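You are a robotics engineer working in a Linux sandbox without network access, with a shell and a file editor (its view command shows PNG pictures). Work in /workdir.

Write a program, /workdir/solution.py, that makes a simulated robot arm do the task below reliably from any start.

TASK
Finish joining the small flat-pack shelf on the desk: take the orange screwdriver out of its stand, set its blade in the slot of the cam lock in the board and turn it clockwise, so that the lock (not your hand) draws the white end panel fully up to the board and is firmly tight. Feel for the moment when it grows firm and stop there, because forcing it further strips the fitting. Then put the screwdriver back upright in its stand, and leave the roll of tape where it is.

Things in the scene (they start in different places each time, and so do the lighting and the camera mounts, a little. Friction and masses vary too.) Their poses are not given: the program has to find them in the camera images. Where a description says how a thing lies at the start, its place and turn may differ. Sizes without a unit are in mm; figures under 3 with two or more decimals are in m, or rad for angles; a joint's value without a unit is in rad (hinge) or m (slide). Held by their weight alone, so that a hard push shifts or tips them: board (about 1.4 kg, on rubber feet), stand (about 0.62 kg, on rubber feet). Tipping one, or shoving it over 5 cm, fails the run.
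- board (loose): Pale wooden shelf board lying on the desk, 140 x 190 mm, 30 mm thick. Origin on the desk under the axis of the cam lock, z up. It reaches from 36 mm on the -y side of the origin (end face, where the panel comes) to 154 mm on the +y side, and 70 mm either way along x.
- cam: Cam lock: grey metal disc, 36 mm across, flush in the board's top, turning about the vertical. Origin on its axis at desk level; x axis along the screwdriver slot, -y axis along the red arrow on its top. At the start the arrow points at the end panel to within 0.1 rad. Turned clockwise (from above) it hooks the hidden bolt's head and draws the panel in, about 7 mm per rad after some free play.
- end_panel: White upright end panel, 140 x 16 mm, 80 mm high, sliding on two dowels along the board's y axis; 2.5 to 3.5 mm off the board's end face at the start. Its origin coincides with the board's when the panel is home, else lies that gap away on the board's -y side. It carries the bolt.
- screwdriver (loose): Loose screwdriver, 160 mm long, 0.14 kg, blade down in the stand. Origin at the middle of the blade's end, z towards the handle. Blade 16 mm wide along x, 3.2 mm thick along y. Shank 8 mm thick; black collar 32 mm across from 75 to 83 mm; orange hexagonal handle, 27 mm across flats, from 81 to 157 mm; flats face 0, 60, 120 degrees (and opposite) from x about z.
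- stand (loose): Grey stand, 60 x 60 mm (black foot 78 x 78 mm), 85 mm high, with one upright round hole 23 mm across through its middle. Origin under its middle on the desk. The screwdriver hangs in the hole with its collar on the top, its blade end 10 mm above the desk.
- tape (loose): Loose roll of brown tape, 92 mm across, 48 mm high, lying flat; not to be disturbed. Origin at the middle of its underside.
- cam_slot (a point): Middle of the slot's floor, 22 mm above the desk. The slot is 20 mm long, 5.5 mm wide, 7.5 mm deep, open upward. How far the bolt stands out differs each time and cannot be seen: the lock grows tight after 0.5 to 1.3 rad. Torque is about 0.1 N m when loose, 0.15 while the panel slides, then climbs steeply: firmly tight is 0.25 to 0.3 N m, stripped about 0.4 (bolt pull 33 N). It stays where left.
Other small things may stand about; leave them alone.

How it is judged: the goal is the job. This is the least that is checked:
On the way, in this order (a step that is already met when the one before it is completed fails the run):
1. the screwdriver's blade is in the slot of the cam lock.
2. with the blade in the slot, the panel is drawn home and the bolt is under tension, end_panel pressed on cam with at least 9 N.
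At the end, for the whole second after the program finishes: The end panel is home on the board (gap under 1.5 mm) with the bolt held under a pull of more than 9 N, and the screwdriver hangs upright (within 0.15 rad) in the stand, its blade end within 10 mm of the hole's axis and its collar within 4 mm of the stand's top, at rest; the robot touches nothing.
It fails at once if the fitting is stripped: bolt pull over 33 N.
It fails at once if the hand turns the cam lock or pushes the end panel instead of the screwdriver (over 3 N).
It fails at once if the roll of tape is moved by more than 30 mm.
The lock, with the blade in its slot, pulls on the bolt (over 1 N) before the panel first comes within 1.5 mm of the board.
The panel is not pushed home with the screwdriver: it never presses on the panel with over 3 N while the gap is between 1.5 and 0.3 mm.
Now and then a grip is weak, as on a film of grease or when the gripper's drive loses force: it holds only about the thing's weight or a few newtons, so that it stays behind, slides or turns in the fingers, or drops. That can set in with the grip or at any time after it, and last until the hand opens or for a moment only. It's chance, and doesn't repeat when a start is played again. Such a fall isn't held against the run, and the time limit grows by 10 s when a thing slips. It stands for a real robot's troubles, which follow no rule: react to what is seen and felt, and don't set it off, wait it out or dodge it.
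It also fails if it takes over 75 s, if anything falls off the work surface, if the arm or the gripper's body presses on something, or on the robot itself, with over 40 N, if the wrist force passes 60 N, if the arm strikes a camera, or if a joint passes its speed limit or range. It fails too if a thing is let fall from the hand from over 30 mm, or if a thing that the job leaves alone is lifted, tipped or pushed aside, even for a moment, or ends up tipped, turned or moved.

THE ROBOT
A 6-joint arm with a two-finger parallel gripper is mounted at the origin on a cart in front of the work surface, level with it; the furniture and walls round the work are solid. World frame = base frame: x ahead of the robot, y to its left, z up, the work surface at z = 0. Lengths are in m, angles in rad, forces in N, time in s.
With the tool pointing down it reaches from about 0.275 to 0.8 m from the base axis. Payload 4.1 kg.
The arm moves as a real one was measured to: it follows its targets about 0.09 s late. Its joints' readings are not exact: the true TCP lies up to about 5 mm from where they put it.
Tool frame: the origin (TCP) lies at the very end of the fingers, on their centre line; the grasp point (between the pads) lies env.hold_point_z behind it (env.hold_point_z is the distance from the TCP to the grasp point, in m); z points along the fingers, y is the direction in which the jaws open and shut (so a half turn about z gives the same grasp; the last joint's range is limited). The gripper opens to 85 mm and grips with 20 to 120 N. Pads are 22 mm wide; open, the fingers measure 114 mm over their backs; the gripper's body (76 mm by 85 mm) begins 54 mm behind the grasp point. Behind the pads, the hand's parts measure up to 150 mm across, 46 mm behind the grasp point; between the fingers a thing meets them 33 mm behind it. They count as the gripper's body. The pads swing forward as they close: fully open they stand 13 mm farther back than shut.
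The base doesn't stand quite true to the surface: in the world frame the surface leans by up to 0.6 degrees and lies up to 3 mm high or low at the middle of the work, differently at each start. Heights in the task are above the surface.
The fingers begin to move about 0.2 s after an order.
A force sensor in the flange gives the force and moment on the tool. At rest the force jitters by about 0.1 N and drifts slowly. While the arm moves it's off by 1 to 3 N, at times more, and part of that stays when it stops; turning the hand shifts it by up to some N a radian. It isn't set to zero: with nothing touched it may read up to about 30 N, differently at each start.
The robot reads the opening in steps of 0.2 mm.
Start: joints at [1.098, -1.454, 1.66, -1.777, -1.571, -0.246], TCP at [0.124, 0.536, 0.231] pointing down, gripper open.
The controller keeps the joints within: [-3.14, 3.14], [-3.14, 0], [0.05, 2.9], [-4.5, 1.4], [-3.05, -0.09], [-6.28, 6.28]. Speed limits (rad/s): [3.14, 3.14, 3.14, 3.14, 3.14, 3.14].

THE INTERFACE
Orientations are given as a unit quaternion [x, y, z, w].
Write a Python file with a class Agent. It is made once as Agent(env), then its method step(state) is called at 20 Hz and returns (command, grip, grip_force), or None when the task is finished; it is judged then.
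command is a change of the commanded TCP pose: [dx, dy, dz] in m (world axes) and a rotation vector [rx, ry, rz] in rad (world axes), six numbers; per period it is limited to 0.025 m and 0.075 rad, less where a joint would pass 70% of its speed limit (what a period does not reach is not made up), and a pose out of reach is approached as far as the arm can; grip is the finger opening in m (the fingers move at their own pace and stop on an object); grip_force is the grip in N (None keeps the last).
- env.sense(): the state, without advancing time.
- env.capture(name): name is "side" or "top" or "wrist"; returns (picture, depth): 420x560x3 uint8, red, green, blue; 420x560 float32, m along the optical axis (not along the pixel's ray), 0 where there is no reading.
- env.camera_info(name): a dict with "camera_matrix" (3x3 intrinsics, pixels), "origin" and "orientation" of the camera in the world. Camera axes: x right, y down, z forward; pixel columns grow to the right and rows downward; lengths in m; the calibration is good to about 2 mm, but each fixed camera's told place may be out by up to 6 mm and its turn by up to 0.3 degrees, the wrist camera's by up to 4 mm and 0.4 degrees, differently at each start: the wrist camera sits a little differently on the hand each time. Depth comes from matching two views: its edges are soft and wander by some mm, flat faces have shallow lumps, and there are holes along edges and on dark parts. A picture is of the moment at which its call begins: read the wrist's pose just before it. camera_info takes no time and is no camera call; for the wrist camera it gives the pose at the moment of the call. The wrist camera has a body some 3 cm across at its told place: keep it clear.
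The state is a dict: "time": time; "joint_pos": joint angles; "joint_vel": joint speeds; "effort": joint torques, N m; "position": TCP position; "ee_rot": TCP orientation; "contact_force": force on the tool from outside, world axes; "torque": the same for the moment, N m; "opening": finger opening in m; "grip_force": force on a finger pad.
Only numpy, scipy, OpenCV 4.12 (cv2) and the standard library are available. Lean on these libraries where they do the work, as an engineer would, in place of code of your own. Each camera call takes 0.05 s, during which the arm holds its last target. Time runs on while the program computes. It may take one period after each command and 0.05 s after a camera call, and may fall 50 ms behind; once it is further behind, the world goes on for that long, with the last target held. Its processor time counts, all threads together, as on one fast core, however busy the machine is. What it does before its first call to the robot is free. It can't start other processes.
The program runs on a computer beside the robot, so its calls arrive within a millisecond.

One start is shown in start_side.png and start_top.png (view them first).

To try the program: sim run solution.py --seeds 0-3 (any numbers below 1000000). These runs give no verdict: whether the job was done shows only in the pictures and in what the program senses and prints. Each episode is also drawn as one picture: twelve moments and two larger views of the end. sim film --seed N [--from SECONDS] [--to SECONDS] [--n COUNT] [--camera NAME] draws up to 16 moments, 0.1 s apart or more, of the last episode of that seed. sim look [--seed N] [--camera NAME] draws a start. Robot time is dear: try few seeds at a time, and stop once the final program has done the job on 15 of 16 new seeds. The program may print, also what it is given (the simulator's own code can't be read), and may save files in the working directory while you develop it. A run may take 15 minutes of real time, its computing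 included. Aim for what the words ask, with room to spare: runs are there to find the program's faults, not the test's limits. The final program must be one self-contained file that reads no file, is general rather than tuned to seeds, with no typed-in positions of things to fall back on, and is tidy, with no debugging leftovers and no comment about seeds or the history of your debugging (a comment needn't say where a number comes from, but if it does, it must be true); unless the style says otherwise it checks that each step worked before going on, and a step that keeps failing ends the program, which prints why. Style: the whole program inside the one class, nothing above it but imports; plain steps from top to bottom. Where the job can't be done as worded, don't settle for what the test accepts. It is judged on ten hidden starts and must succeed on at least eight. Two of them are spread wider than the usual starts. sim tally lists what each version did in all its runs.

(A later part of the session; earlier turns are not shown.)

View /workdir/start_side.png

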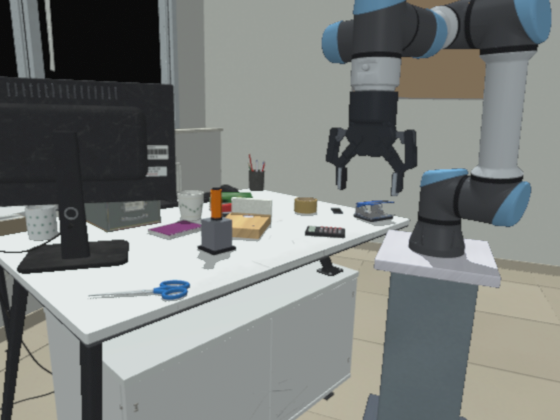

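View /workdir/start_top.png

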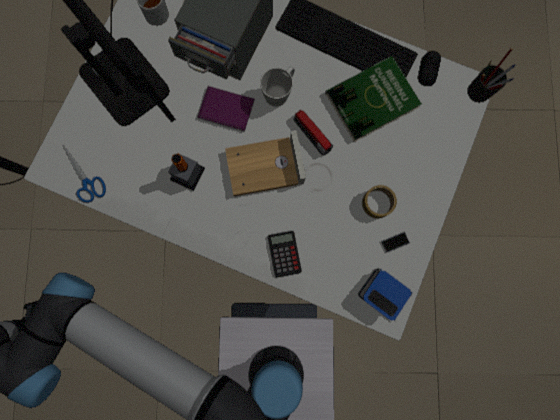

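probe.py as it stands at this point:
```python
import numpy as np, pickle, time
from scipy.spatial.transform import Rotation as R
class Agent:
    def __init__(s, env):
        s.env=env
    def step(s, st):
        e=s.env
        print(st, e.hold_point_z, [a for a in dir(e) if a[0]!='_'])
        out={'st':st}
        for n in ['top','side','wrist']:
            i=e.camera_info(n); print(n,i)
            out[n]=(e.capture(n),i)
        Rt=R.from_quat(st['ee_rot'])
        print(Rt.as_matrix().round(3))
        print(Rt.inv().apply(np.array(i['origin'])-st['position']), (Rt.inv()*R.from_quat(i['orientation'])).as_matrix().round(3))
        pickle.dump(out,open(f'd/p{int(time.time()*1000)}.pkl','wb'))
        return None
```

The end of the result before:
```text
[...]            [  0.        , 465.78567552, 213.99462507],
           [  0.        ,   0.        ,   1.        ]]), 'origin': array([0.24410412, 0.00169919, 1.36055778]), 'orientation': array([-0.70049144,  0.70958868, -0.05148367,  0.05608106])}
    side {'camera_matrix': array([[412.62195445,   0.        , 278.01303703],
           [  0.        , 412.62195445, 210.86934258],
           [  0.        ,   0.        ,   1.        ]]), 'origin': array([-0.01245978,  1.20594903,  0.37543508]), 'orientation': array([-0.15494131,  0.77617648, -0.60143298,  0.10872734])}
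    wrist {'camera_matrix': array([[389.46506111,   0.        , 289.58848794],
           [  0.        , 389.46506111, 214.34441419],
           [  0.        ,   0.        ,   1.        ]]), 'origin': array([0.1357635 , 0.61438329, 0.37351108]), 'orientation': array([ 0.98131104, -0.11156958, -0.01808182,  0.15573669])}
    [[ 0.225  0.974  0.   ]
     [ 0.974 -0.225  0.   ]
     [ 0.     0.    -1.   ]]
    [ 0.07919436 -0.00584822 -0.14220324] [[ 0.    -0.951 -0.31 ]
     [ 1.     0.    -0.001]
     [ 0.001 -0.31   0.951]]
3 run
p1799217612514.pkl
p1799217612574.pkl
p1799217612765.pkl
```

```bash
cd /workdir; cat > u.py <<'E'
import numpy as np, pickle, cv2, glob
from scipy.spatial.transform import Rotation as R
def cloud(d,i):
    K=i['camera_matrix']; v,u=np.mgrid[:420,:560]
    P=np.stack([(u-K[0,2])/K[0,0]*d,(v-K[1,2])/K[1,1]*d,d],-1)
    return P@R.from_quat(i['orientation']).as_matrix().T+i['origin']
E
cat > a.py <<'E'
from u import *
rows=[]
for f in sorted(glob.glob('d/p*.pkl'))[1:]:
    o=pickle.load(open(f,'rb'))
    H=np.full((300,400),-.05);
    for n in ['top','side']:
        (im,d),i=o[n]; P=cloud(d,i)[d>0]
        r=((1.1-P[:,0])/.004).astype(int); c=((.8-P[:,1])/.004).astype(int); k=(r>=0)&(r<300)&(c>=0)&(c<400)
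        np.maximum.at(H,(r[k],c[k]),P[k,2])
    h=cv2.resize(cv2.applyColorMap(np.clip((H+.05)/.55*255,0,255).astype('u1'),cv2.COLORMAP_TURBO),(840,630),interpolation=0)
    for x in np.arange(0,1.1,.1): cv2.line(h,(0,int((1.1-x)/.004*2.1)),(840,int((1.1-x)/.004*2.1)),(255,255,255),1); cv2.putText(h,'%.1f'%x,(0,int((1.1-x)/.004*2.1)),0,.4,(255,255,255))
    for y in np.arange(-.7,.8,.1): cv2.line(h,(int((.8-y)/.004*2.1),0),(int((.8-y)/.004*2.1),630),(255,255,255),1); cv2.putText(h,'%.1f'%y,(int((.8-y)/.004*2.1),12),0,.4,(255,255,255))
    (im,d),i=o['top']; P=cloud(d,i)
    z=cv2.applyColorMap(np.clip((P[...,2]+.02)/.2*255,0,255).astype('u1'),cv2.COLORMAP_TURBO); z[d==0]=0
    rows.append(np.hstack([h,np.vstack([cv2.resize(z[120:260,80:420],(765,315),interpolation=0),cv2.resize(im[120:260,80:420,::-1],(765,315),interpolation=0)])]))
cv2.imwrite('m.png',np.vstack(rows))
E
python3 a.py
```

View /workdir/m.png

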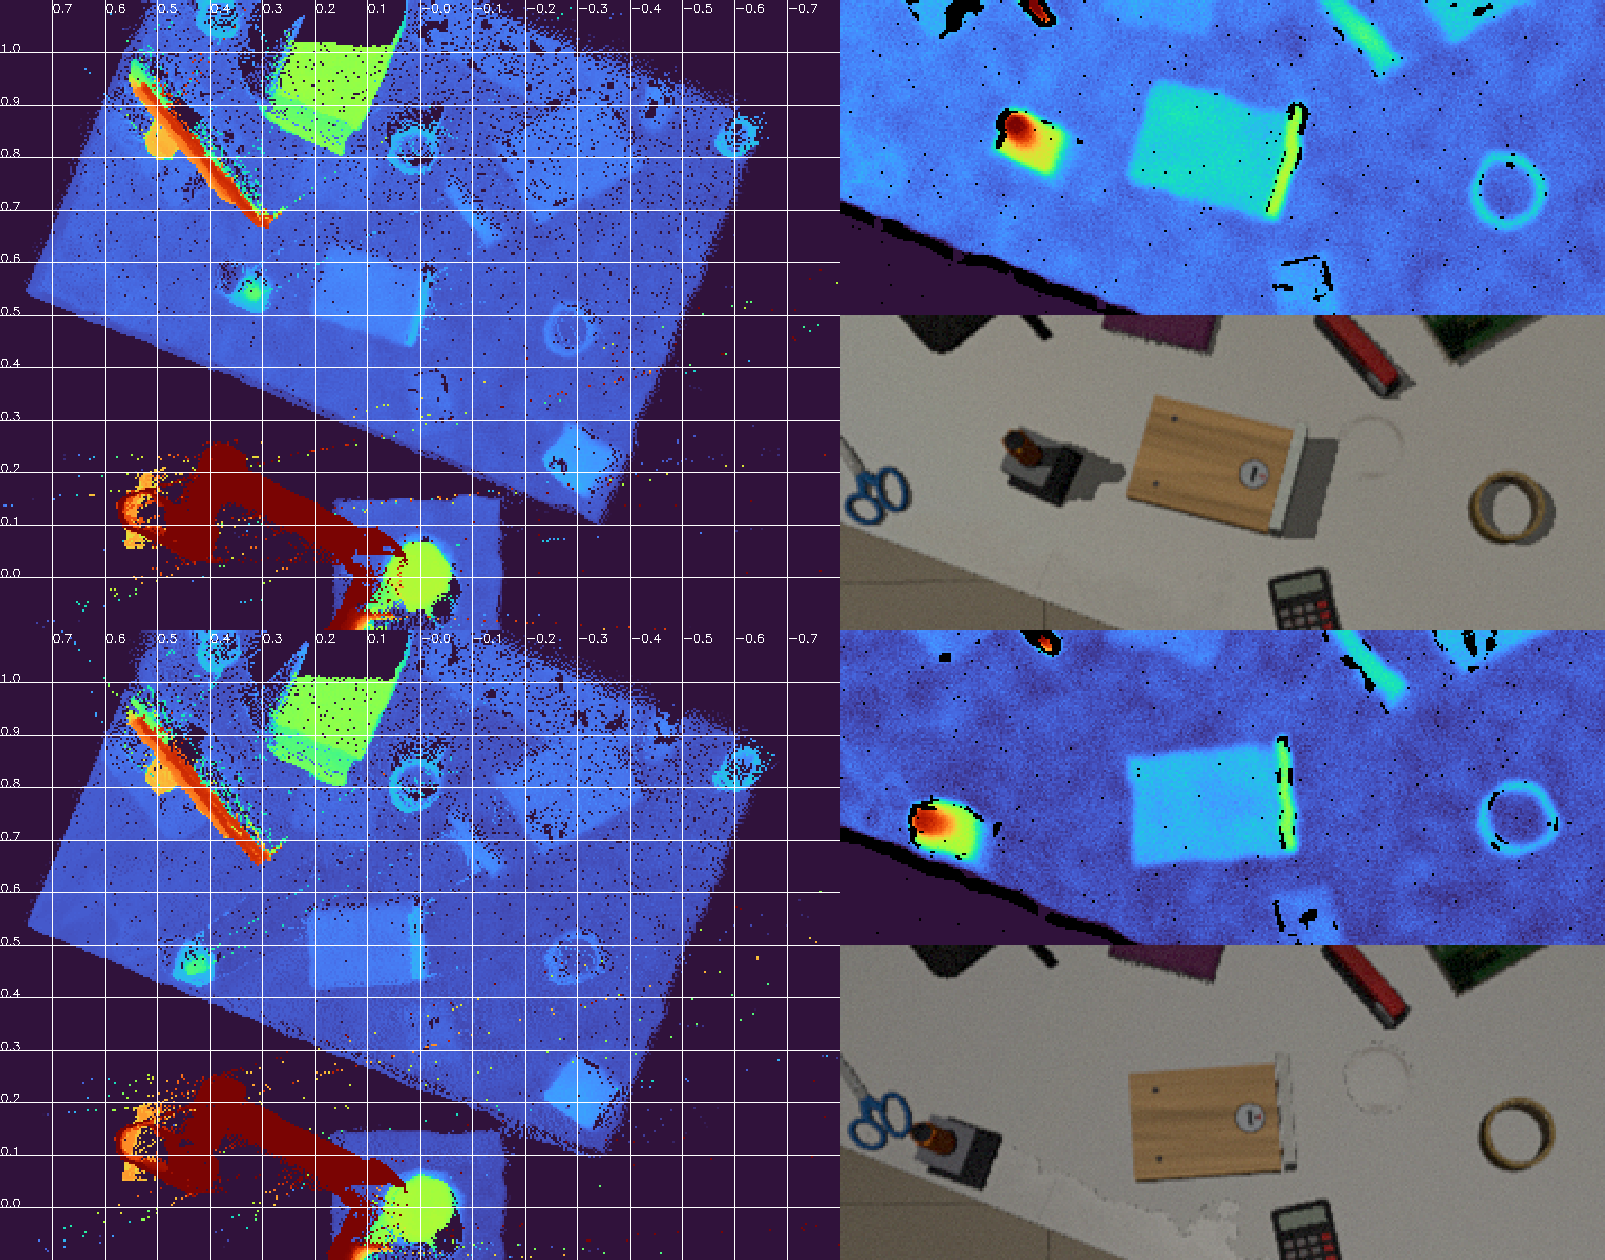

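```bash
cd /workdir; cat > probe.py <<'E'
import numpy as np, pickle, time, cv2
from scipy import ndimage
from scipy.spatial.transform import Rotation as R
class Agent:
    def __init__(s, env):
        s.env=env; s.plan=s.run(); s.grip=.085; s.force=60; s.shots=[]; s.log=[]
    def step(s, st):
        s.st=st; s.log.append(st)
        d=next(s.plan,None)
        if d is None:
            pickle.dump((s.shots,s.log),open(f'd/q{int(time.time()*1000)}.pkl','wb')); return None
        return d,s.grip,s.force
    def look(s,n):
        st=s.env.sense(); i=s.env.camera_info(n); im,d=s.env.capture(n); s.shots.append((n,im,d,i,st))
        K=i['camera_matrix']; v,u=np.mgrid[:420,:560]
        P=np.stack([(u-K[0,2])/K[0,0]*d,(v-K[1,2])/K[1,1]*d,d],-1)
        P=P@R.from_quat(i['orientation']).as_matrix().T+i['origin']; P[d==0]=np.nan
        return im,P
    def rot(s,yaw): return R.from_euler('z',yaw)*R.from_euler('x',np.pi)
    def move(s,p,yaw,v=.35):
        p0,y0=s.p.copy(),s.yaw; p=np.array(p,float)
        n=int(max(np.linalg.norm(p-p0)/v,abs(yaw-y0)/1.4)*1.5/.05)+4
        for k in range(1,n+1):
            t=k/n; t=t*t*(3-2*t); q=p0+(p-p0)*t; y=y0+(yaw-y0)*t
            d=np.r_[q-s.p,0,0,y-s.yaw]; s.p,s.yaw=q,y; yield d
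        for k in range(8): yield np.zeros(6)
        print(round(s.st['time'],2),(s.st['position']-s.p).round(5),(R.from_quat(s.st['ee_rot'])*s.rot(s.yaw).inv()).as_rotvec().round(4),s.st['contact_force'].round(2),s.st['torque'].round(3),s.st['joint_pos'].round(2))
    def run(s):
        s.p=s.st['position'].copy(); m=R.from_quat(s.st['ee_rot']).as_matrix(); s.yaw=np.arctan2(m[1,0],m[0,0])
        im,P=s.look('top'); s.look('side')
        hsv=cv2.cvtColor(cv2.GaussianBlur(im,(3,3),0),cv2.COLOR_RGB2HSV); z=P[...,2]
        wood=(hsv[...,0]>8)&(hsv[...,0]<28)&(hsv[...,1]>70)&(z>.012)&(z<.05)
        L,n=ndimage.label(ndimage.binary_opening(ndimage.binary_closing(wood),iterations=2)); b=L==1+np.argmax(np.bincount(L.ravel())[1:])
        hole=ndimage.binary_fill_holes(b)&~b; L,n=ndimage.label(hole); c=np.nanmedian(P[L==1+np.argmax(np.bincount(L.ravel())[1:])],0)
        o=(hsv[...,0]>4)&(hsv[...,0]<22)&(hsv[...,1]>140)&(z>.09)&(z<.19)&(P[...,0]<.75)
        h=np.median(P[o],0); print(c,h,o.sum())
        yield from s.move([.3,.42,.3],2.2)
        yield from s.move([h[0]-.03,h[1],.26],np.pi); im,P=s.look('wrist')
        k=(np.linalg.norm(P[...,:2]-h[:2],axis=-1)<.05)&(P[...,2]>.155)&(P[...,2]<.18); h=np.median(P[k],0); print(h)
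        yield from s.move([h[0],h[1],.22],np.pi); s.look('wrist')
        yield from s.move([h[0],h[1],.185],np.pi); s.look('wrist')
        yield from s.move([h[0],h[1],.22],np.pi)
        yield from s.move([c[0],c[1],.22],np.pi); s.look('wrist')
        yield from s.move([c[0],c[1],.14],np.pi); s.look('wrist')
        yield from s.move([c[0],c[1],.14],np.pi/2); s.look('wrist')
        yield from s.move([c[0],c[1],.14],0); s.look('wrist')
        s.grip=.027
        yield from s.move([c[0],c[1],.14],-.5,); s.look('wrist')
        for k in range(40): yield np.zeros(6)
        for k in range(60): yield np.r_[0,0,0,0,0,-.01]
        for k in range(20): yield np.zeros(6)
E
sim run probe.py --seeds 2; sim run probe.py --seeds 5
cat > a.py <<'E'
from u import *
import sys
for j,f in enumerate(sorted(glob.glob('d/q*.pkl'))):
    sh,log=pickle.load(open(f,'rb'))
    ims=[s[1][...,::-1] for s in sh[2:]]
    for q in (3,4,6):
        P=cloud(sh[q][2],sh[q][3]); z=cv2.applyColorMap(np.clip((P[...,2]+.02)/.2*255,0,255).astype('u1'),cv2.COLORMAP_TURBO); z[sh[q][2]==0]=0; ims.append(z)
    ims.append(z*0)
    cv2.imwrite(f'm{j}.png',np.vstack([np.hstack(ims[k:k+3]) for k in (0,3,6,9)]))
    T=np.array([np.r_[l['contact_force'],l['torque']] for l in log[-120:]]); print(T[::4].round(3))
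E
python3 a.py
```

View /workdir/m0.png

View /workdir/m1.png

```text
seed 2: ran (21.5 s)
  peaks (forces smoothed over 0.04 s; joint_speed as a share of its limit): {'wrist_N': 1.54, 'joint_speed': 0.52}
  printed:
    [0.52314511 0.04409978 0.03772932] [0.53426428 0.30985835 0.13992834] 108
    1.65 [ 1.e-05 -1.e-05 -0.e+00] [-0. -0. -0.] [-0.1  -0.73 -9.35] [-0.074  0.118 -0.001] [ 0.69 -1.56  1.59 -1.61 -1.57 -1.51]
    3.25 [ 0.e+00 -0.e+00 -1.e-05] [ 0.  0. -0.] [-1.62  0.21 -9.37] [-0.159 -0.007  0.023] [ 0.32 -1.36  1.48 -1.69 -1.57 -2.82]
    [0.5368323  0.3203312  0.17445758]
    4.1 [ 1.e-05  0.e+00 -1.e-05] [ 0.  0. -0.] [-1.69  0.21 -8.89] [-0.147 -0.006  0.032] [ 0.32 -1.27  1.46 -1.76 -1.57 -2.82]
    4.9 [ 0.e+00 -0.e+00 -1.e-05] [ 0.  0. -0.] [-1.48  0.5  -9.05] [-0.148  0.005  0.02 ] [ 0.32 -1.25  1.53 -1.85 -1.57 -2.82]
    5.7 [ 0. -0. -0.] [ 0. -0. -0.] [-1.67  0.47 -9.18] [-0.154 -0.014  0.025] [ 0.32 -1.27  1.46 -1.76 -1.57 -2.82]
    7.45 [ 0.e+00 -1.e-05 -0.e+00] [ 0.  0. -0.] [-1.84  0.92 -9.23] [-0.166 -0.005  0.02 ] [-0.17 -1.51  1.75 -1.81 -1.57 -3.32]
    8.4 [ 0.e+00 -0.e+00 -1.e-05] [ 0.  0. -0.] [-1.65  0.52 -8.93] [-0.14  -0.007  0.017] [-0.17 -1.44  1.89 -2.02 -1.57 -3.32]
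    10.7 [ 0. -0. -0.] [-0. -0.  0.] [ 0.18 -1.98 -9.2 ] [ 0.013  0.123 -0.032] [-0.17 -1.44  1.89 -2.02 -1.57 -1.74]
    13.0 [ 0.  0. -0.] [-0. -0.  0.] [-2.41 -3.86 -8.92] [ 0.147 -0.041 -0.028] [-0.17 -1.44  1.89 -2.02 -1.57 -0.17]
    14.15 [ 0.e+00 -0.e+00 -1.e-05] [-0.  0. -0.] [-3.18 -3.   -9.23] [ 0.13  -0.117 -0.021] [-0.17 -1.44  1.89 -2.02 -1.57  0.33]
seed 2 drawn, picture: /workdir/pics/film_4_2.png
1 run
seed 5: ran (24.62 s, 0.07 s of it while the program computed)
  peaks (forces smoothed over 0.04 s; joint_speed as a share of its limit): {'wrist_N': 1.54, 'joint_speed': 0.52}
  printed:
    [0.50873663 0.01319599 0.02444453] [ 0.5340261  -0.37776861  0.13646045] 102
    1.73 [ 1.e-05 -0.e+00 -0.e+00] [ 0.  0. -0.] [-0.44 -9.59 -1.63] [-0.541  0.018  0.115] [ 0.69 -1.56  1.59 -1.61 -1.57 -1.51]
    5.83 [ 0.e+00 -1.e-05 -1.e-05] [ 0. -0. -0.] [  0.16 -12.55  -1.69] [-0.744  0.03  -0.284] [-0.86 -1.27  1.36 -1.66 -1.57 -4.  ]
    [ 0.54136053 -0.38891233  0.16801872]
    6.67 [ 0.e+00 -0.e+00 -2.e-05] [ 0.  0. -0.] [ -0.04 -12.37  -1.22] [-0.743  0.032 -0.285] [-0.83 -1.17  1.33 -1.73 -1.57 -3.97]
    7.47 [-0.e+00 -1.e-05 -0.e+00] [-0.  0. -0.] [ -0.25 -12.8   -1.42] [-0.769  0.056 -0.308] [-0.83 -1.15  1.39 -1.81 -1.57 -3.97]
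    8.28 [ 0. -0.  0.] [-0.  0. -0.] [ -0.04 -12.14  -1.77] [-0.716  0.043 -0.276] [-0.83 -1.17  1.33 -1.73 -1.57 -3.97]
    10.57 [ 0.  0. -0.] [ 0. -0. -0.] [  0.07 -12.76  -1.65] [-0.759  0.014 -0.289] [-0.24 -1.55  1.79 -1.81 -1.57 -3.38]
    11.53 [ 0.e+00 -0.e+00 -1.e-05] [ 0.  0. -0.] [  0.08 -12.44  -1.36] [-0.746  0.009 -0.286] [-0.24 -1.48  1.94 -2.03 -1.57 -3.38]
    13.82 [-0. -0. -0.] [ 0. -0. -0.] [ 0.8  -7.91 -1.61] [-0.491 -0.111  0.298] [-0.24 -1.48  1.94 -2.03 -1.57 -1.81]
    16.12 [-0.  0. -0.] [-0. -0. -0.] [ 5.2  -8.67 -0.9 ] [-0.605 -0.341  0.023] [-0.24 -1.48  1.94 -2.03 -1.57 -0.24]
    17.27 [-0.  0. -0.] [-0. -0. -0.] [  5.71 -10.5   -1.16] [-0.719 -0.368 -0.176] [-0.24 -1.48  1.94 -2.03 -1.57  0.26]
seed 5 drawn, picture: /workdir/pics/film_5_5.png
1 run
[[-2.930e+00 -3.008e+00 -9.162e+00  1.190e-01 -1.090e-01 -7.000e-03]
 [-2.956e+00 -2.979e+00 -9.230e+00  1.280e-01 -1.070e-01 -1.200e-02]
 [-2.976e+00 -3.300e+00 -9.130e+00  1.240e-01 -1.150e-01 -9.000e-03]
 [-3.213e+00 -3.092e+00 -9.176e+00  1.280e-01 -1.160e-01 -3.000e-03]
 [-2.930e+00 -2.923e+00 -9.178e+00  1.200e-01 -1.140e-01 -1.000e-02]
 [-3.027e+00 -3.081e+00 -9.356e+00  1.310e-01 -1.200e-01 -1.800e-02]
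 [-3.020e+00 -3.179e+00 -9.005e+00  1.170e-01 -1.060e-01 -1.700e-02]
 [-3.116e+00 -2.906e+00 -9.251e+00  1.300e-01 -9.900e-02 -1.100e-02]
 [-3.308e+00 -3.126e+00 -9.007e+00  1.290e-01 -1.130e-01 -1.300e-02]
 [-3.211e+00 -2.985e+00 -9.165e+00  1.330e-01 -1.090e-01  1.000e-03]
 [-3.189e+00 -2.914e+00 -9.152e+00  1.410e-01 -1.120e-01 -9.000e-03]
 [-3.337e+00 -2.796e+00 -9.197e+00  1.180e-01 -1.110e-01 -1.900e-02]
 [-3.505e+00 -2.950e+00 -8.934e+00  1.270e-01 -1.200e-01 -1.700e-02]
 [-3.521e+00 -3.109e+00 -8.929e+00  1.040e-01 -1.260e-01 -1.000e-02]
 [-3.603e+00 -2.802e+00 -9.146e+00  1.220e-01 -1.250e-01 -1.600e-02]
 [-3.505e+00 -2.665e+00 -9.221e+00  1.080e-01 -1.350e-01 -6.000e-03]
 [-3.506e+00 -2.444e+00 -9.511e+00  9.200e-02 -1.440e-01 -1.400e-02]
 [-3.481e+00 -2.788e+00 -8.869e+00  8.400e-02 -1.340e-01 -1.000e-02]
 [-3.785e+00 -2.628e+00 -8.818e+00  8.600e-02 -1.490e-01 -1.400e-02]
 [-3.565e+00 -2.513e+00 -8.646e+00  9.600e-02 -1.330e-01  1.000e-03]
 [-3.650e+00 -2.015e+00 -8.393e+00  7.400e-02 -1.500e-01 -4.000e-03]
 [-3.854e+00 -2.080e+00 -8.842e+00  7.300e-02 -1.590e-01  5.000e-03]
 [-3.766e+00 -2.177e+00 -8.938e+00  6.900e-02 -1.620e-01  1.000e-02]
 [-3.573e+00 -1.952e+00 -9.052e+00  5.700e-02 -1.720e-01  3.000e-03]
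 [-4.232e+00 -2.050e+00 -9.285e+00  5.000e-02 -1.660e-01  0.000e+00]
 [-4.056e+00 -1.938e+00 -8.836e+00  5.600e-02 -1.570e-01  2.000e-03]
 [-3.614e+00 -1.893e+00 -8.828e+00  4.600e-02 -1.630e-01  5.000e-03]
 [-3.710e+00 -1.848e+00 -9.175e+00  4.100e-02 -1.620e-01 -2.000e-03]
 [-3.835e+00 -2.048e+00 -9.038e+00  5.600e-02 -1.660e-01  2.000e-03]
 [-3.752e+00 -2.106e+00 -8.846e+00  4.700e-02 -1.610e-01  7.000e-03]]
[[  5.682 -10.65   -1.389  -0.711  -0.375  -0.17 ]
 [  5.645 -10.722  -1.163  -0.731  -0.354  -0.178]
 [  5.778 -10.55   -1.243  -0.715  -0.364  -0.178]
 [  5.816 -10.771  -1.039  -0.719  -0.358  -0.179]
 [  5.6   -10.444  -1.297  -0.716  -0.359  -0.182]
 [  5.727 -10.387  -1.329  -0.721  -0.364  -0.167]
 [  5.602 -10.651  -1.042  -0.709  -0.37   -0.171]
 [  5.591 -10.617  -0.937  -0.723  -0.369  -0.178]
 [  5.685 -10.812  -1.302  -0.723  -0.359  -0.173]
 [  5.746 -10.535  -1.105  -0.712  -0.359  -0.173]
 [  5.867 -10.402  -1.392  -0.719  -0.36   -0.18 ]
 [  6.122 -10.591  -1.021  -0.701  -0.38   -0.211]
 [  6.358 -10.661  -1.052  -0.693  -0.394  -0.226]
 [  5.754 -11.075  -1.335  -0.746  -0.362  -0.241]
 [  5.925 -11.153  -1.002  -0.716  -0.365  -0.258]
 [  5.678 -11.028  -1.101  -0.761  -0.361  -0.269]
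 [  6.32  -11.236  -1.248  -0.757  -0.379  -0.289]
 [  5.857 -11.574  -1.276  -0.756  -0.351  -0.297]
 [  5.476 -11.641  -0.989  -0.767  -0.339  -0.32 ]
 [  6.117 -11.969  -0.456  -0.783  -0.361  -0.341]
 [  6.029 -11.283  -0.765  -0.785  -0.346  -0.359]
 [  5.43  -11.795  -0.895  -0.803  -0.325  -0.375]
 [  5.329 -12.11   -0.808  -0.792  -0.32   -0.387]
 [  5.425 -12.158  -1.131  -0.8    -0.331  -0.409]
 [  5.529 -11.996  -1.384  -0.812  -0.321  -0.406]
 [  5.375 -12.058  -0.69   -0.821  -0.336  -0.43 ]
 [  5.454 -12.512  -1.054  -0.816  -0.318  -0.417]
 [  5.375 -12.526  -1.144  -0.824  -0.312  -0.426]
 [  5.358 -12.589  -1.143  -0.825  -0.319  -0.429]
 [  5.385 -12.392  -1.107  -0.821  -0.309  -0.431]]
```

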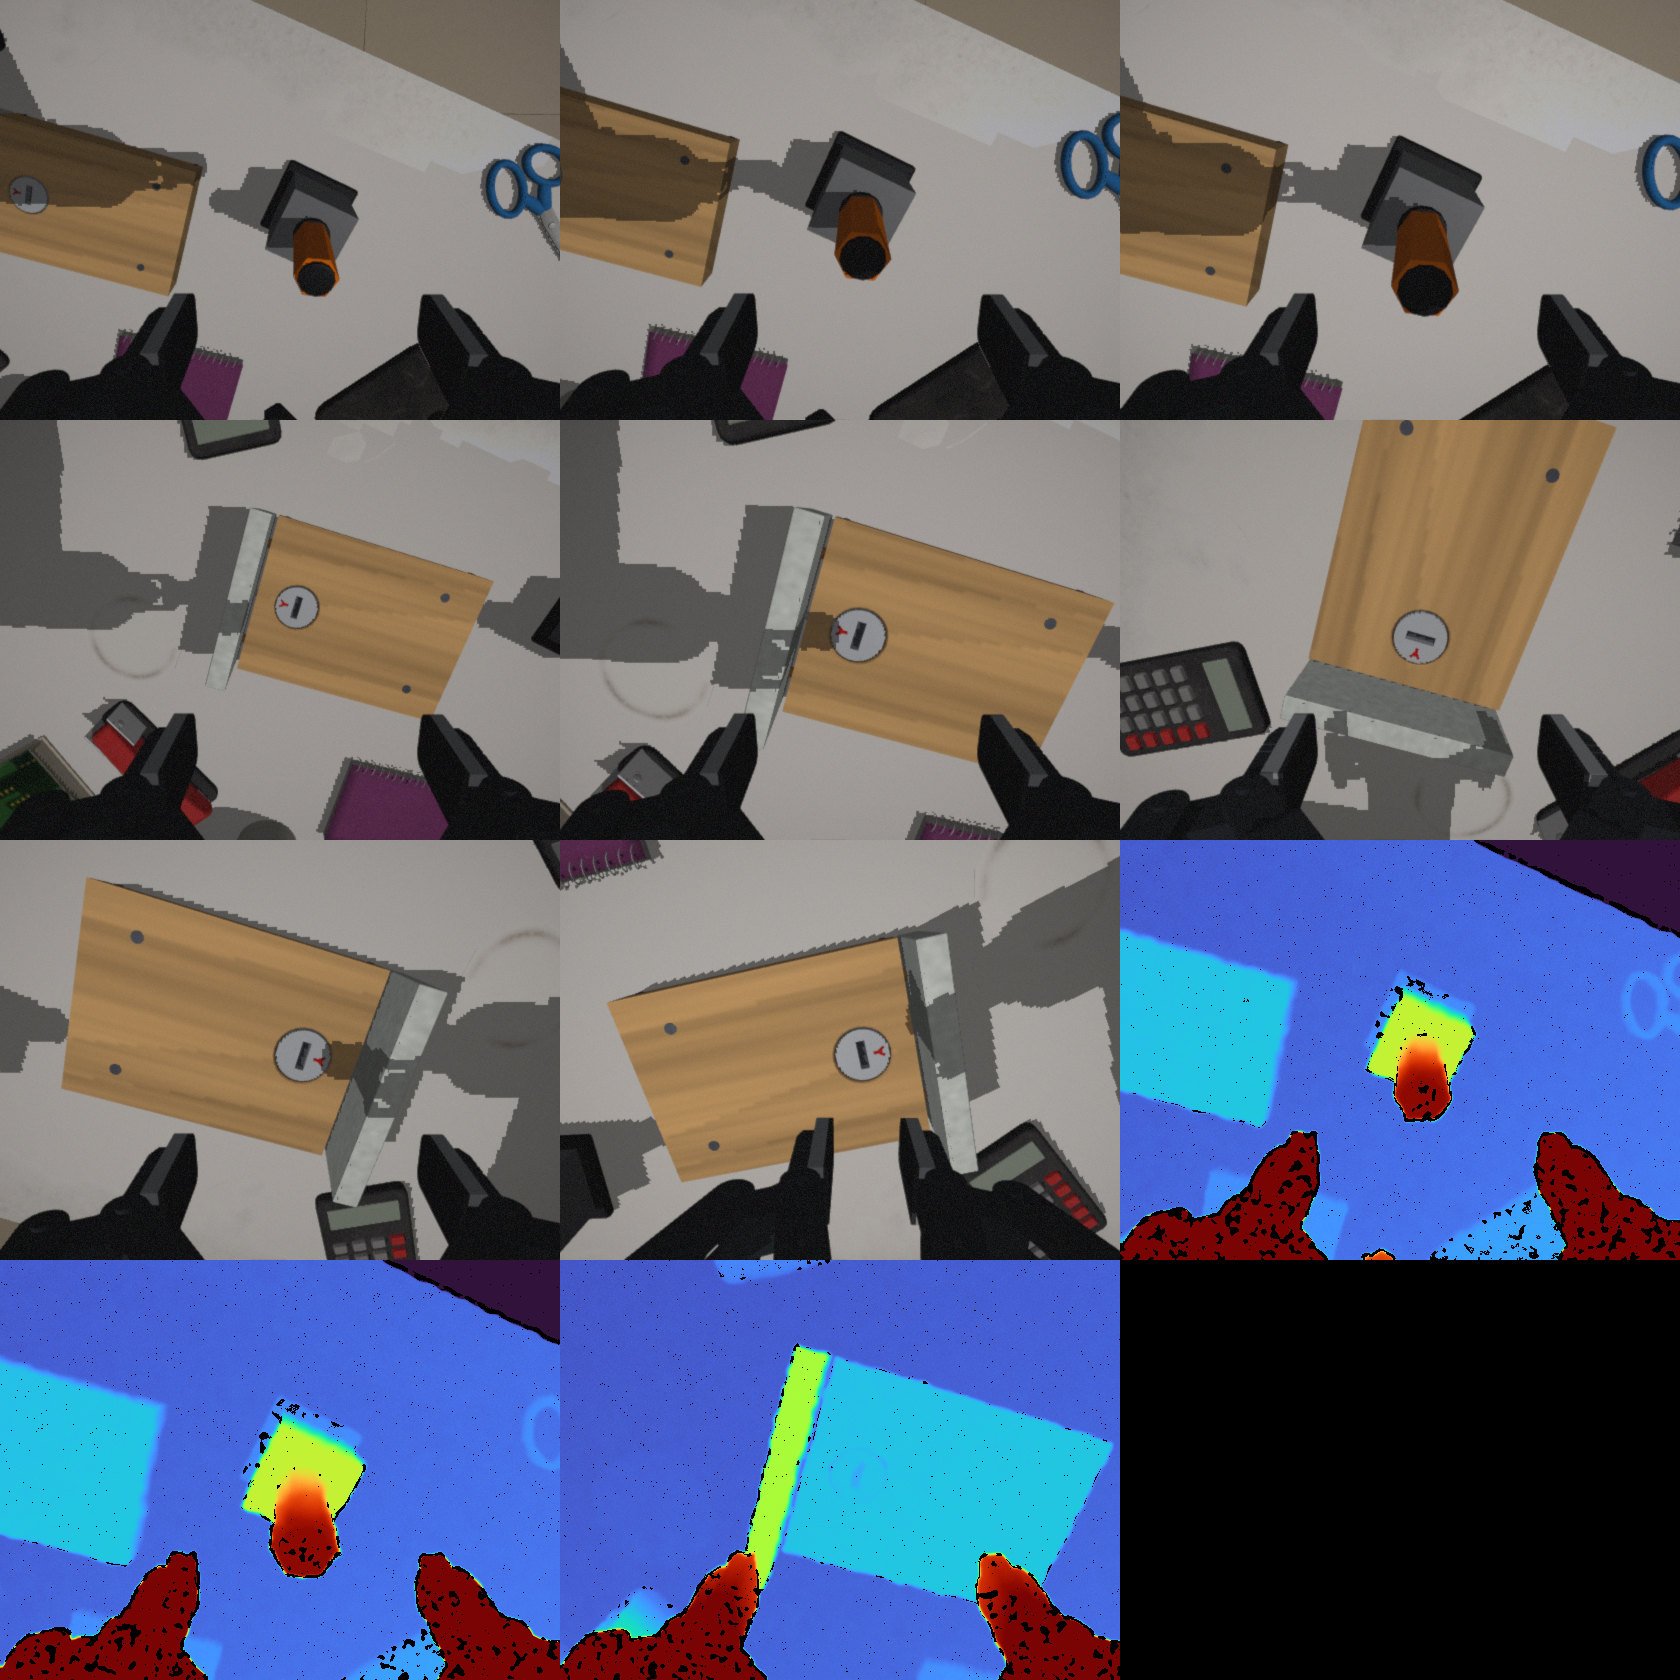

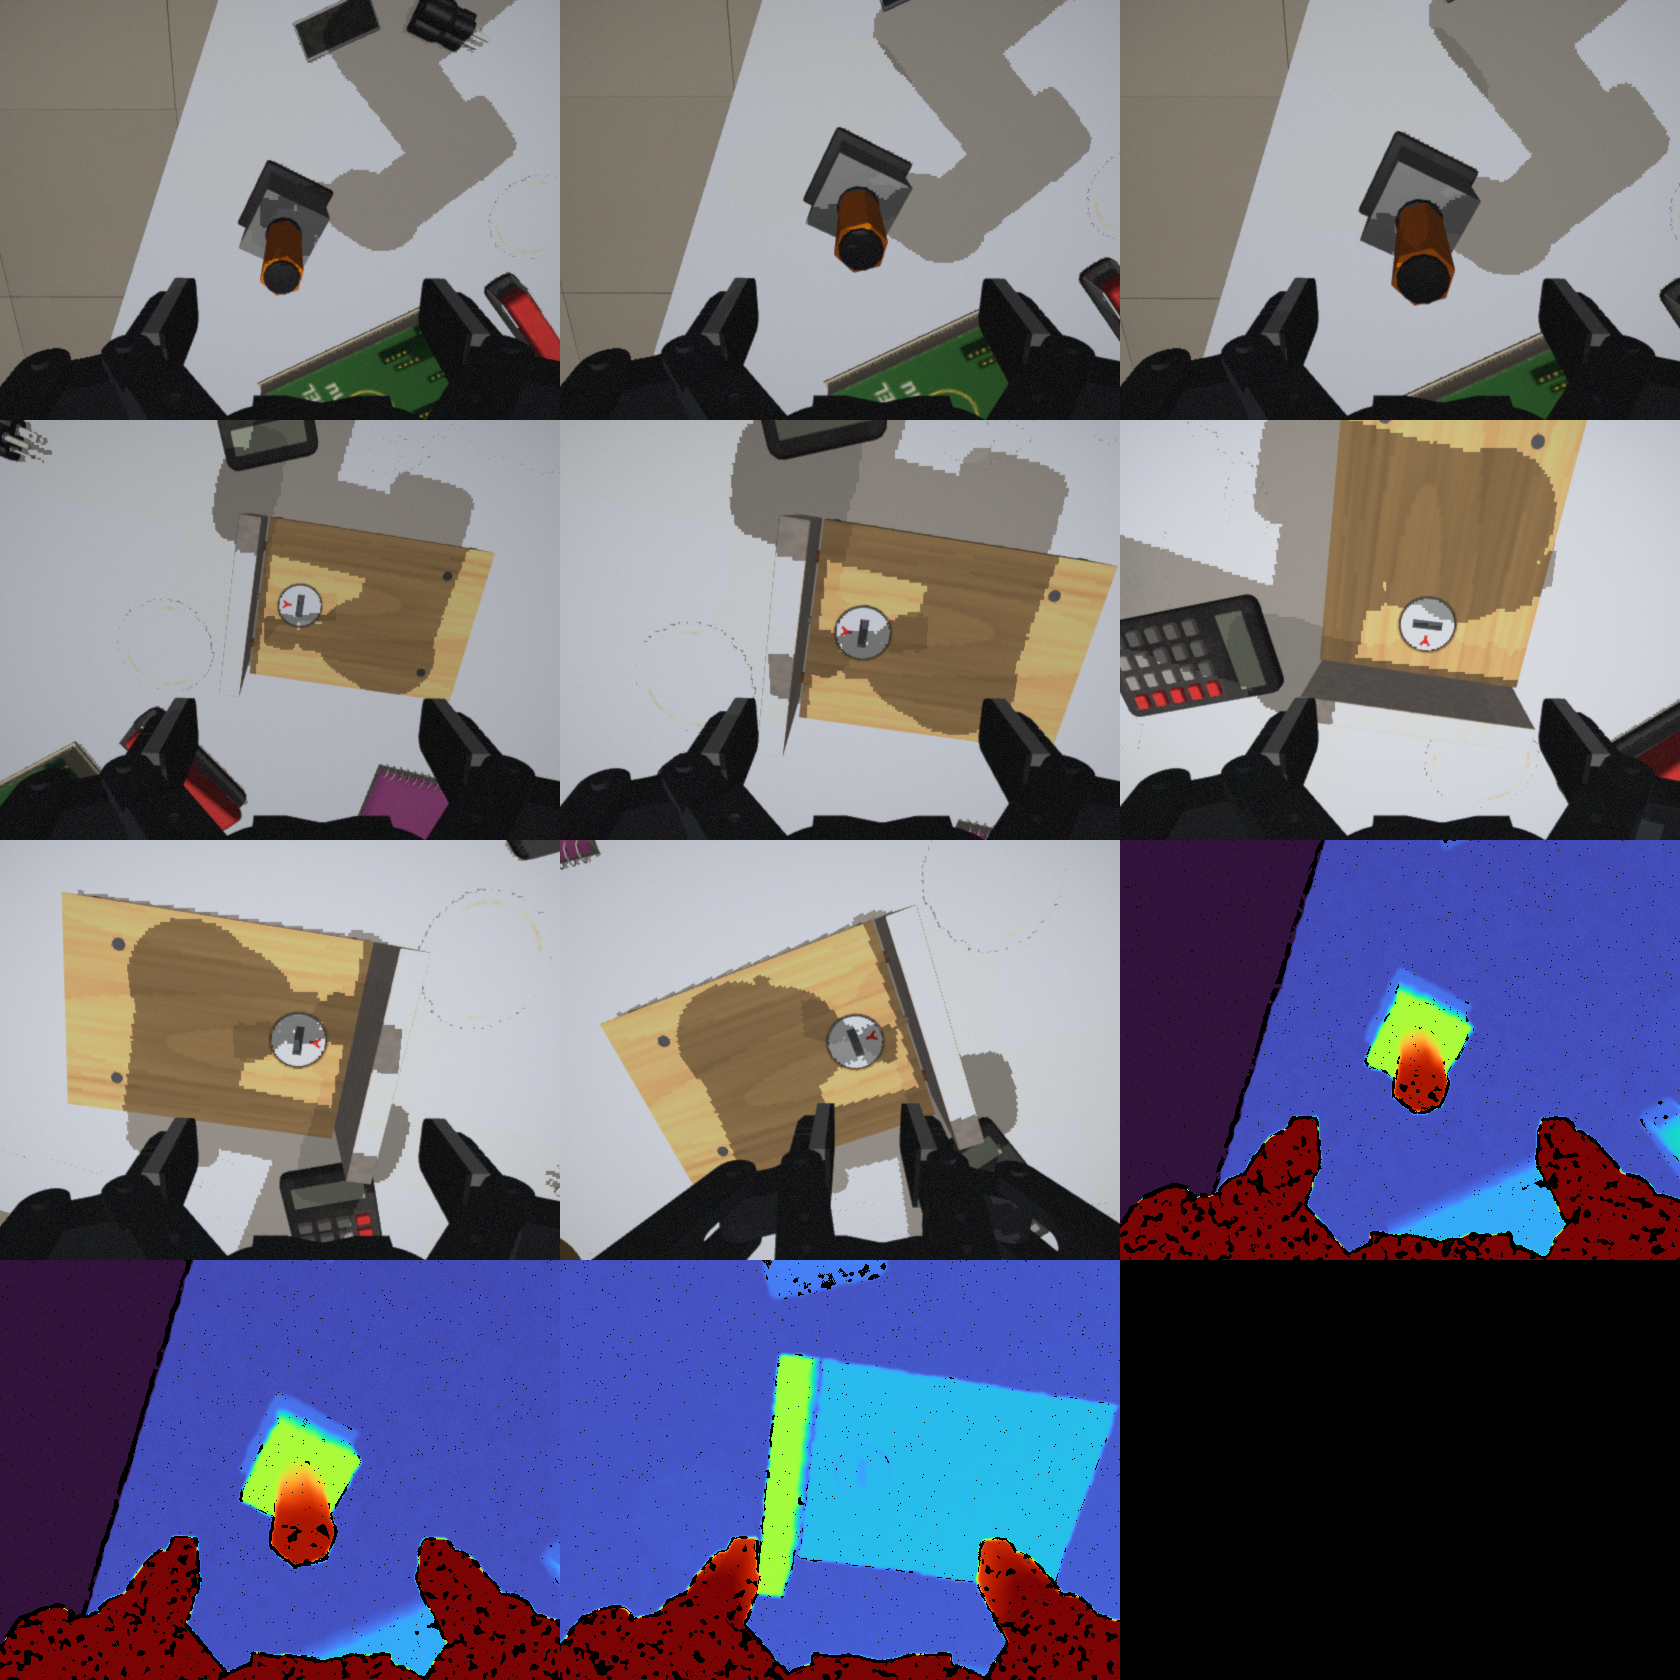

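```bash
cd /workdir; cat > a.py <<'E'
from u import *
from scipy import ndimage
def rect(im,i,c,half=.03,res=.00025):
    g=np.arange(-half,half+res/2,res); X,Y=np.meshgrid(g,g)
    P=np.stack([X+c[0],Y+c[1],X*0+c[2]],-1); q=(P-i['origin'])@R.from_quat(i['orientation']).as_matrix()@i['camera_matrix'].T
    return cv2.remap(im,(q[...,0]/q[...,2]).astype('f4'),(q[...,1]/q[...,2]).astype('f4'),cv2.INTER_CUBIC),X,Y
rows=[]
for f,c0 in zip(sorted(glob.glob('d/q*.pkl')),[[.523,.044],[.509,.013]]):
    sh,log=pickle.load(open(f,'rb')); row=[]
    for n,im,d,i,st in sh[5:]:
        P=cloud(d,i); F=im.astype(float)+1; w=(F[...,0]-F[...,2])/F.sum(-1)
        k=(d>0)&(w>.1)&(np.linalg.norm(P[...,:2]-c0,axis=-1)<.1)&(P[...,2]>.015)&(P[...,2]<.045)
        co=np.linalg.lstsq(np.c_[P[k][:,:2]-c0,np.ones(k.sum())],P[k][:,2],rcond=None)[0]
        t=(d>0)&(np.abs(P[...,2]-co[2]+.03)<.008); ct=np.linalg.lstsq(np.c_[P[t][:,:2]-c0,np.ones(t.sum())],P[t][:,2],rcond=None)[0]
        c=np.r_[c0,co[2]]
        r,X,Y=rect(im,i,c,.035); F=r.astype(float)+1; ww=(F[...,0]-F[...,2])/F.sum(-1)
        m=ww<np.median(w[k])/2; L,_=ndimage.label(m); m=ndimage.binary_fill_holes(L==np.bincount(L[120:160,120:160][m[120:160,120:160]]).argmax())
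        print(co.round(4),ct.round(4),np.median(w[k]).round(2),(c[:2]+[X[m].mean(),Y[m].mean()]).round(4),np.sqrt(m.sum()/np.pi)*.25)
        row.append(np.vstack([r[...,::-1],cv2.cvtColor(np.clip(ww*600+60,0,255).astype('u1'),8)]))
    rows.append(np.hstack(row))
    for n,im,d,i,st in sh[2:5]:
        P=cloud(d,i); F=im.astype(float)+1; w=(F[...,0]-F[...,2])/F.sum(-1); z=P[...,2][d>0]
        print(np.median(z[abs(z)<.012]),np.median(z[abs(z-.087)<.012]),np.median(z[abs(z-.172)<.012]),np.median(w[(w>.3)&(P[...,2]>.1)&(d>0)]))
cv2.imwrite('m.png',np.vstack(rows))
E
python3 a.py
```

View /workdir/m.png

```text
[0.0119 0.0128 0.0326] [0.0114 0.007  0.0027] 0.21 [0.5262 0.0437] 18.89034877337938
[0.0128 0.0129 0.0325] [0.0115 0.0068 0.0024] 0.21 [0.5258 0.0436] 18.86716525058575
[0.0142 0.0077 0.0326] [0.0116 0.0024 0.0025] 0.21 [0.5242 0.0399] 18.808552569443254
[0.009  0.0056 0.0327] [0.0086 0.0017 0.0025] 0.21 [0.5205 0.0415] 18.782090707990577
[0.0056 0.0096 0.0326] [0.0077 0.0029 0.0025] 0.21 [0.5203 0.0429] 18.824411831292498
0.00483858113434571 0.09039743479176499 0.17503223819941047 0.4957983193277311
0.004951902181473844 0.08998497143506118 0.17523370877507508 0.5
0.004791897015492097 0.08993687186567877 0.17518315191777825 0.5
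[0.0112 0.0117 0.0302] [0.0087 0.0053 0.0001] 0.19 [0.5108 0.0158] 18.858200347298258
[0.0099 0.0118 0.0301] [ 0.009   0.0056 -0.0001] 0.2 [0.5104 0.016 ] 18.829695283593143
[0.0085 0.0079 0.0303] [0.0071 0.004  0.    ] 0.2 [0.5145 0.0176] 18.856090338861186
[0.008  0.0097 0.0302] [0.0067 0.0055 0.    ] 0.19 [0.5162 0.0135] 18.834449123453233
[0.006  0.0114 0.0303] [ 0.0076  0.006  -0.0001] 0.19 [0.5153 0.0123] 18.82176954897367
-0.002764944794744928 0.08288104095580728 0.1682729567072079 0.49166666666666664
-0.0029638890689137054 0.08261303639567494 0.16795934252980302 0.5138888888888888
-0.0030693974544728775 0.0825297200626726 0.16802637573740337 0.504424778761062
```

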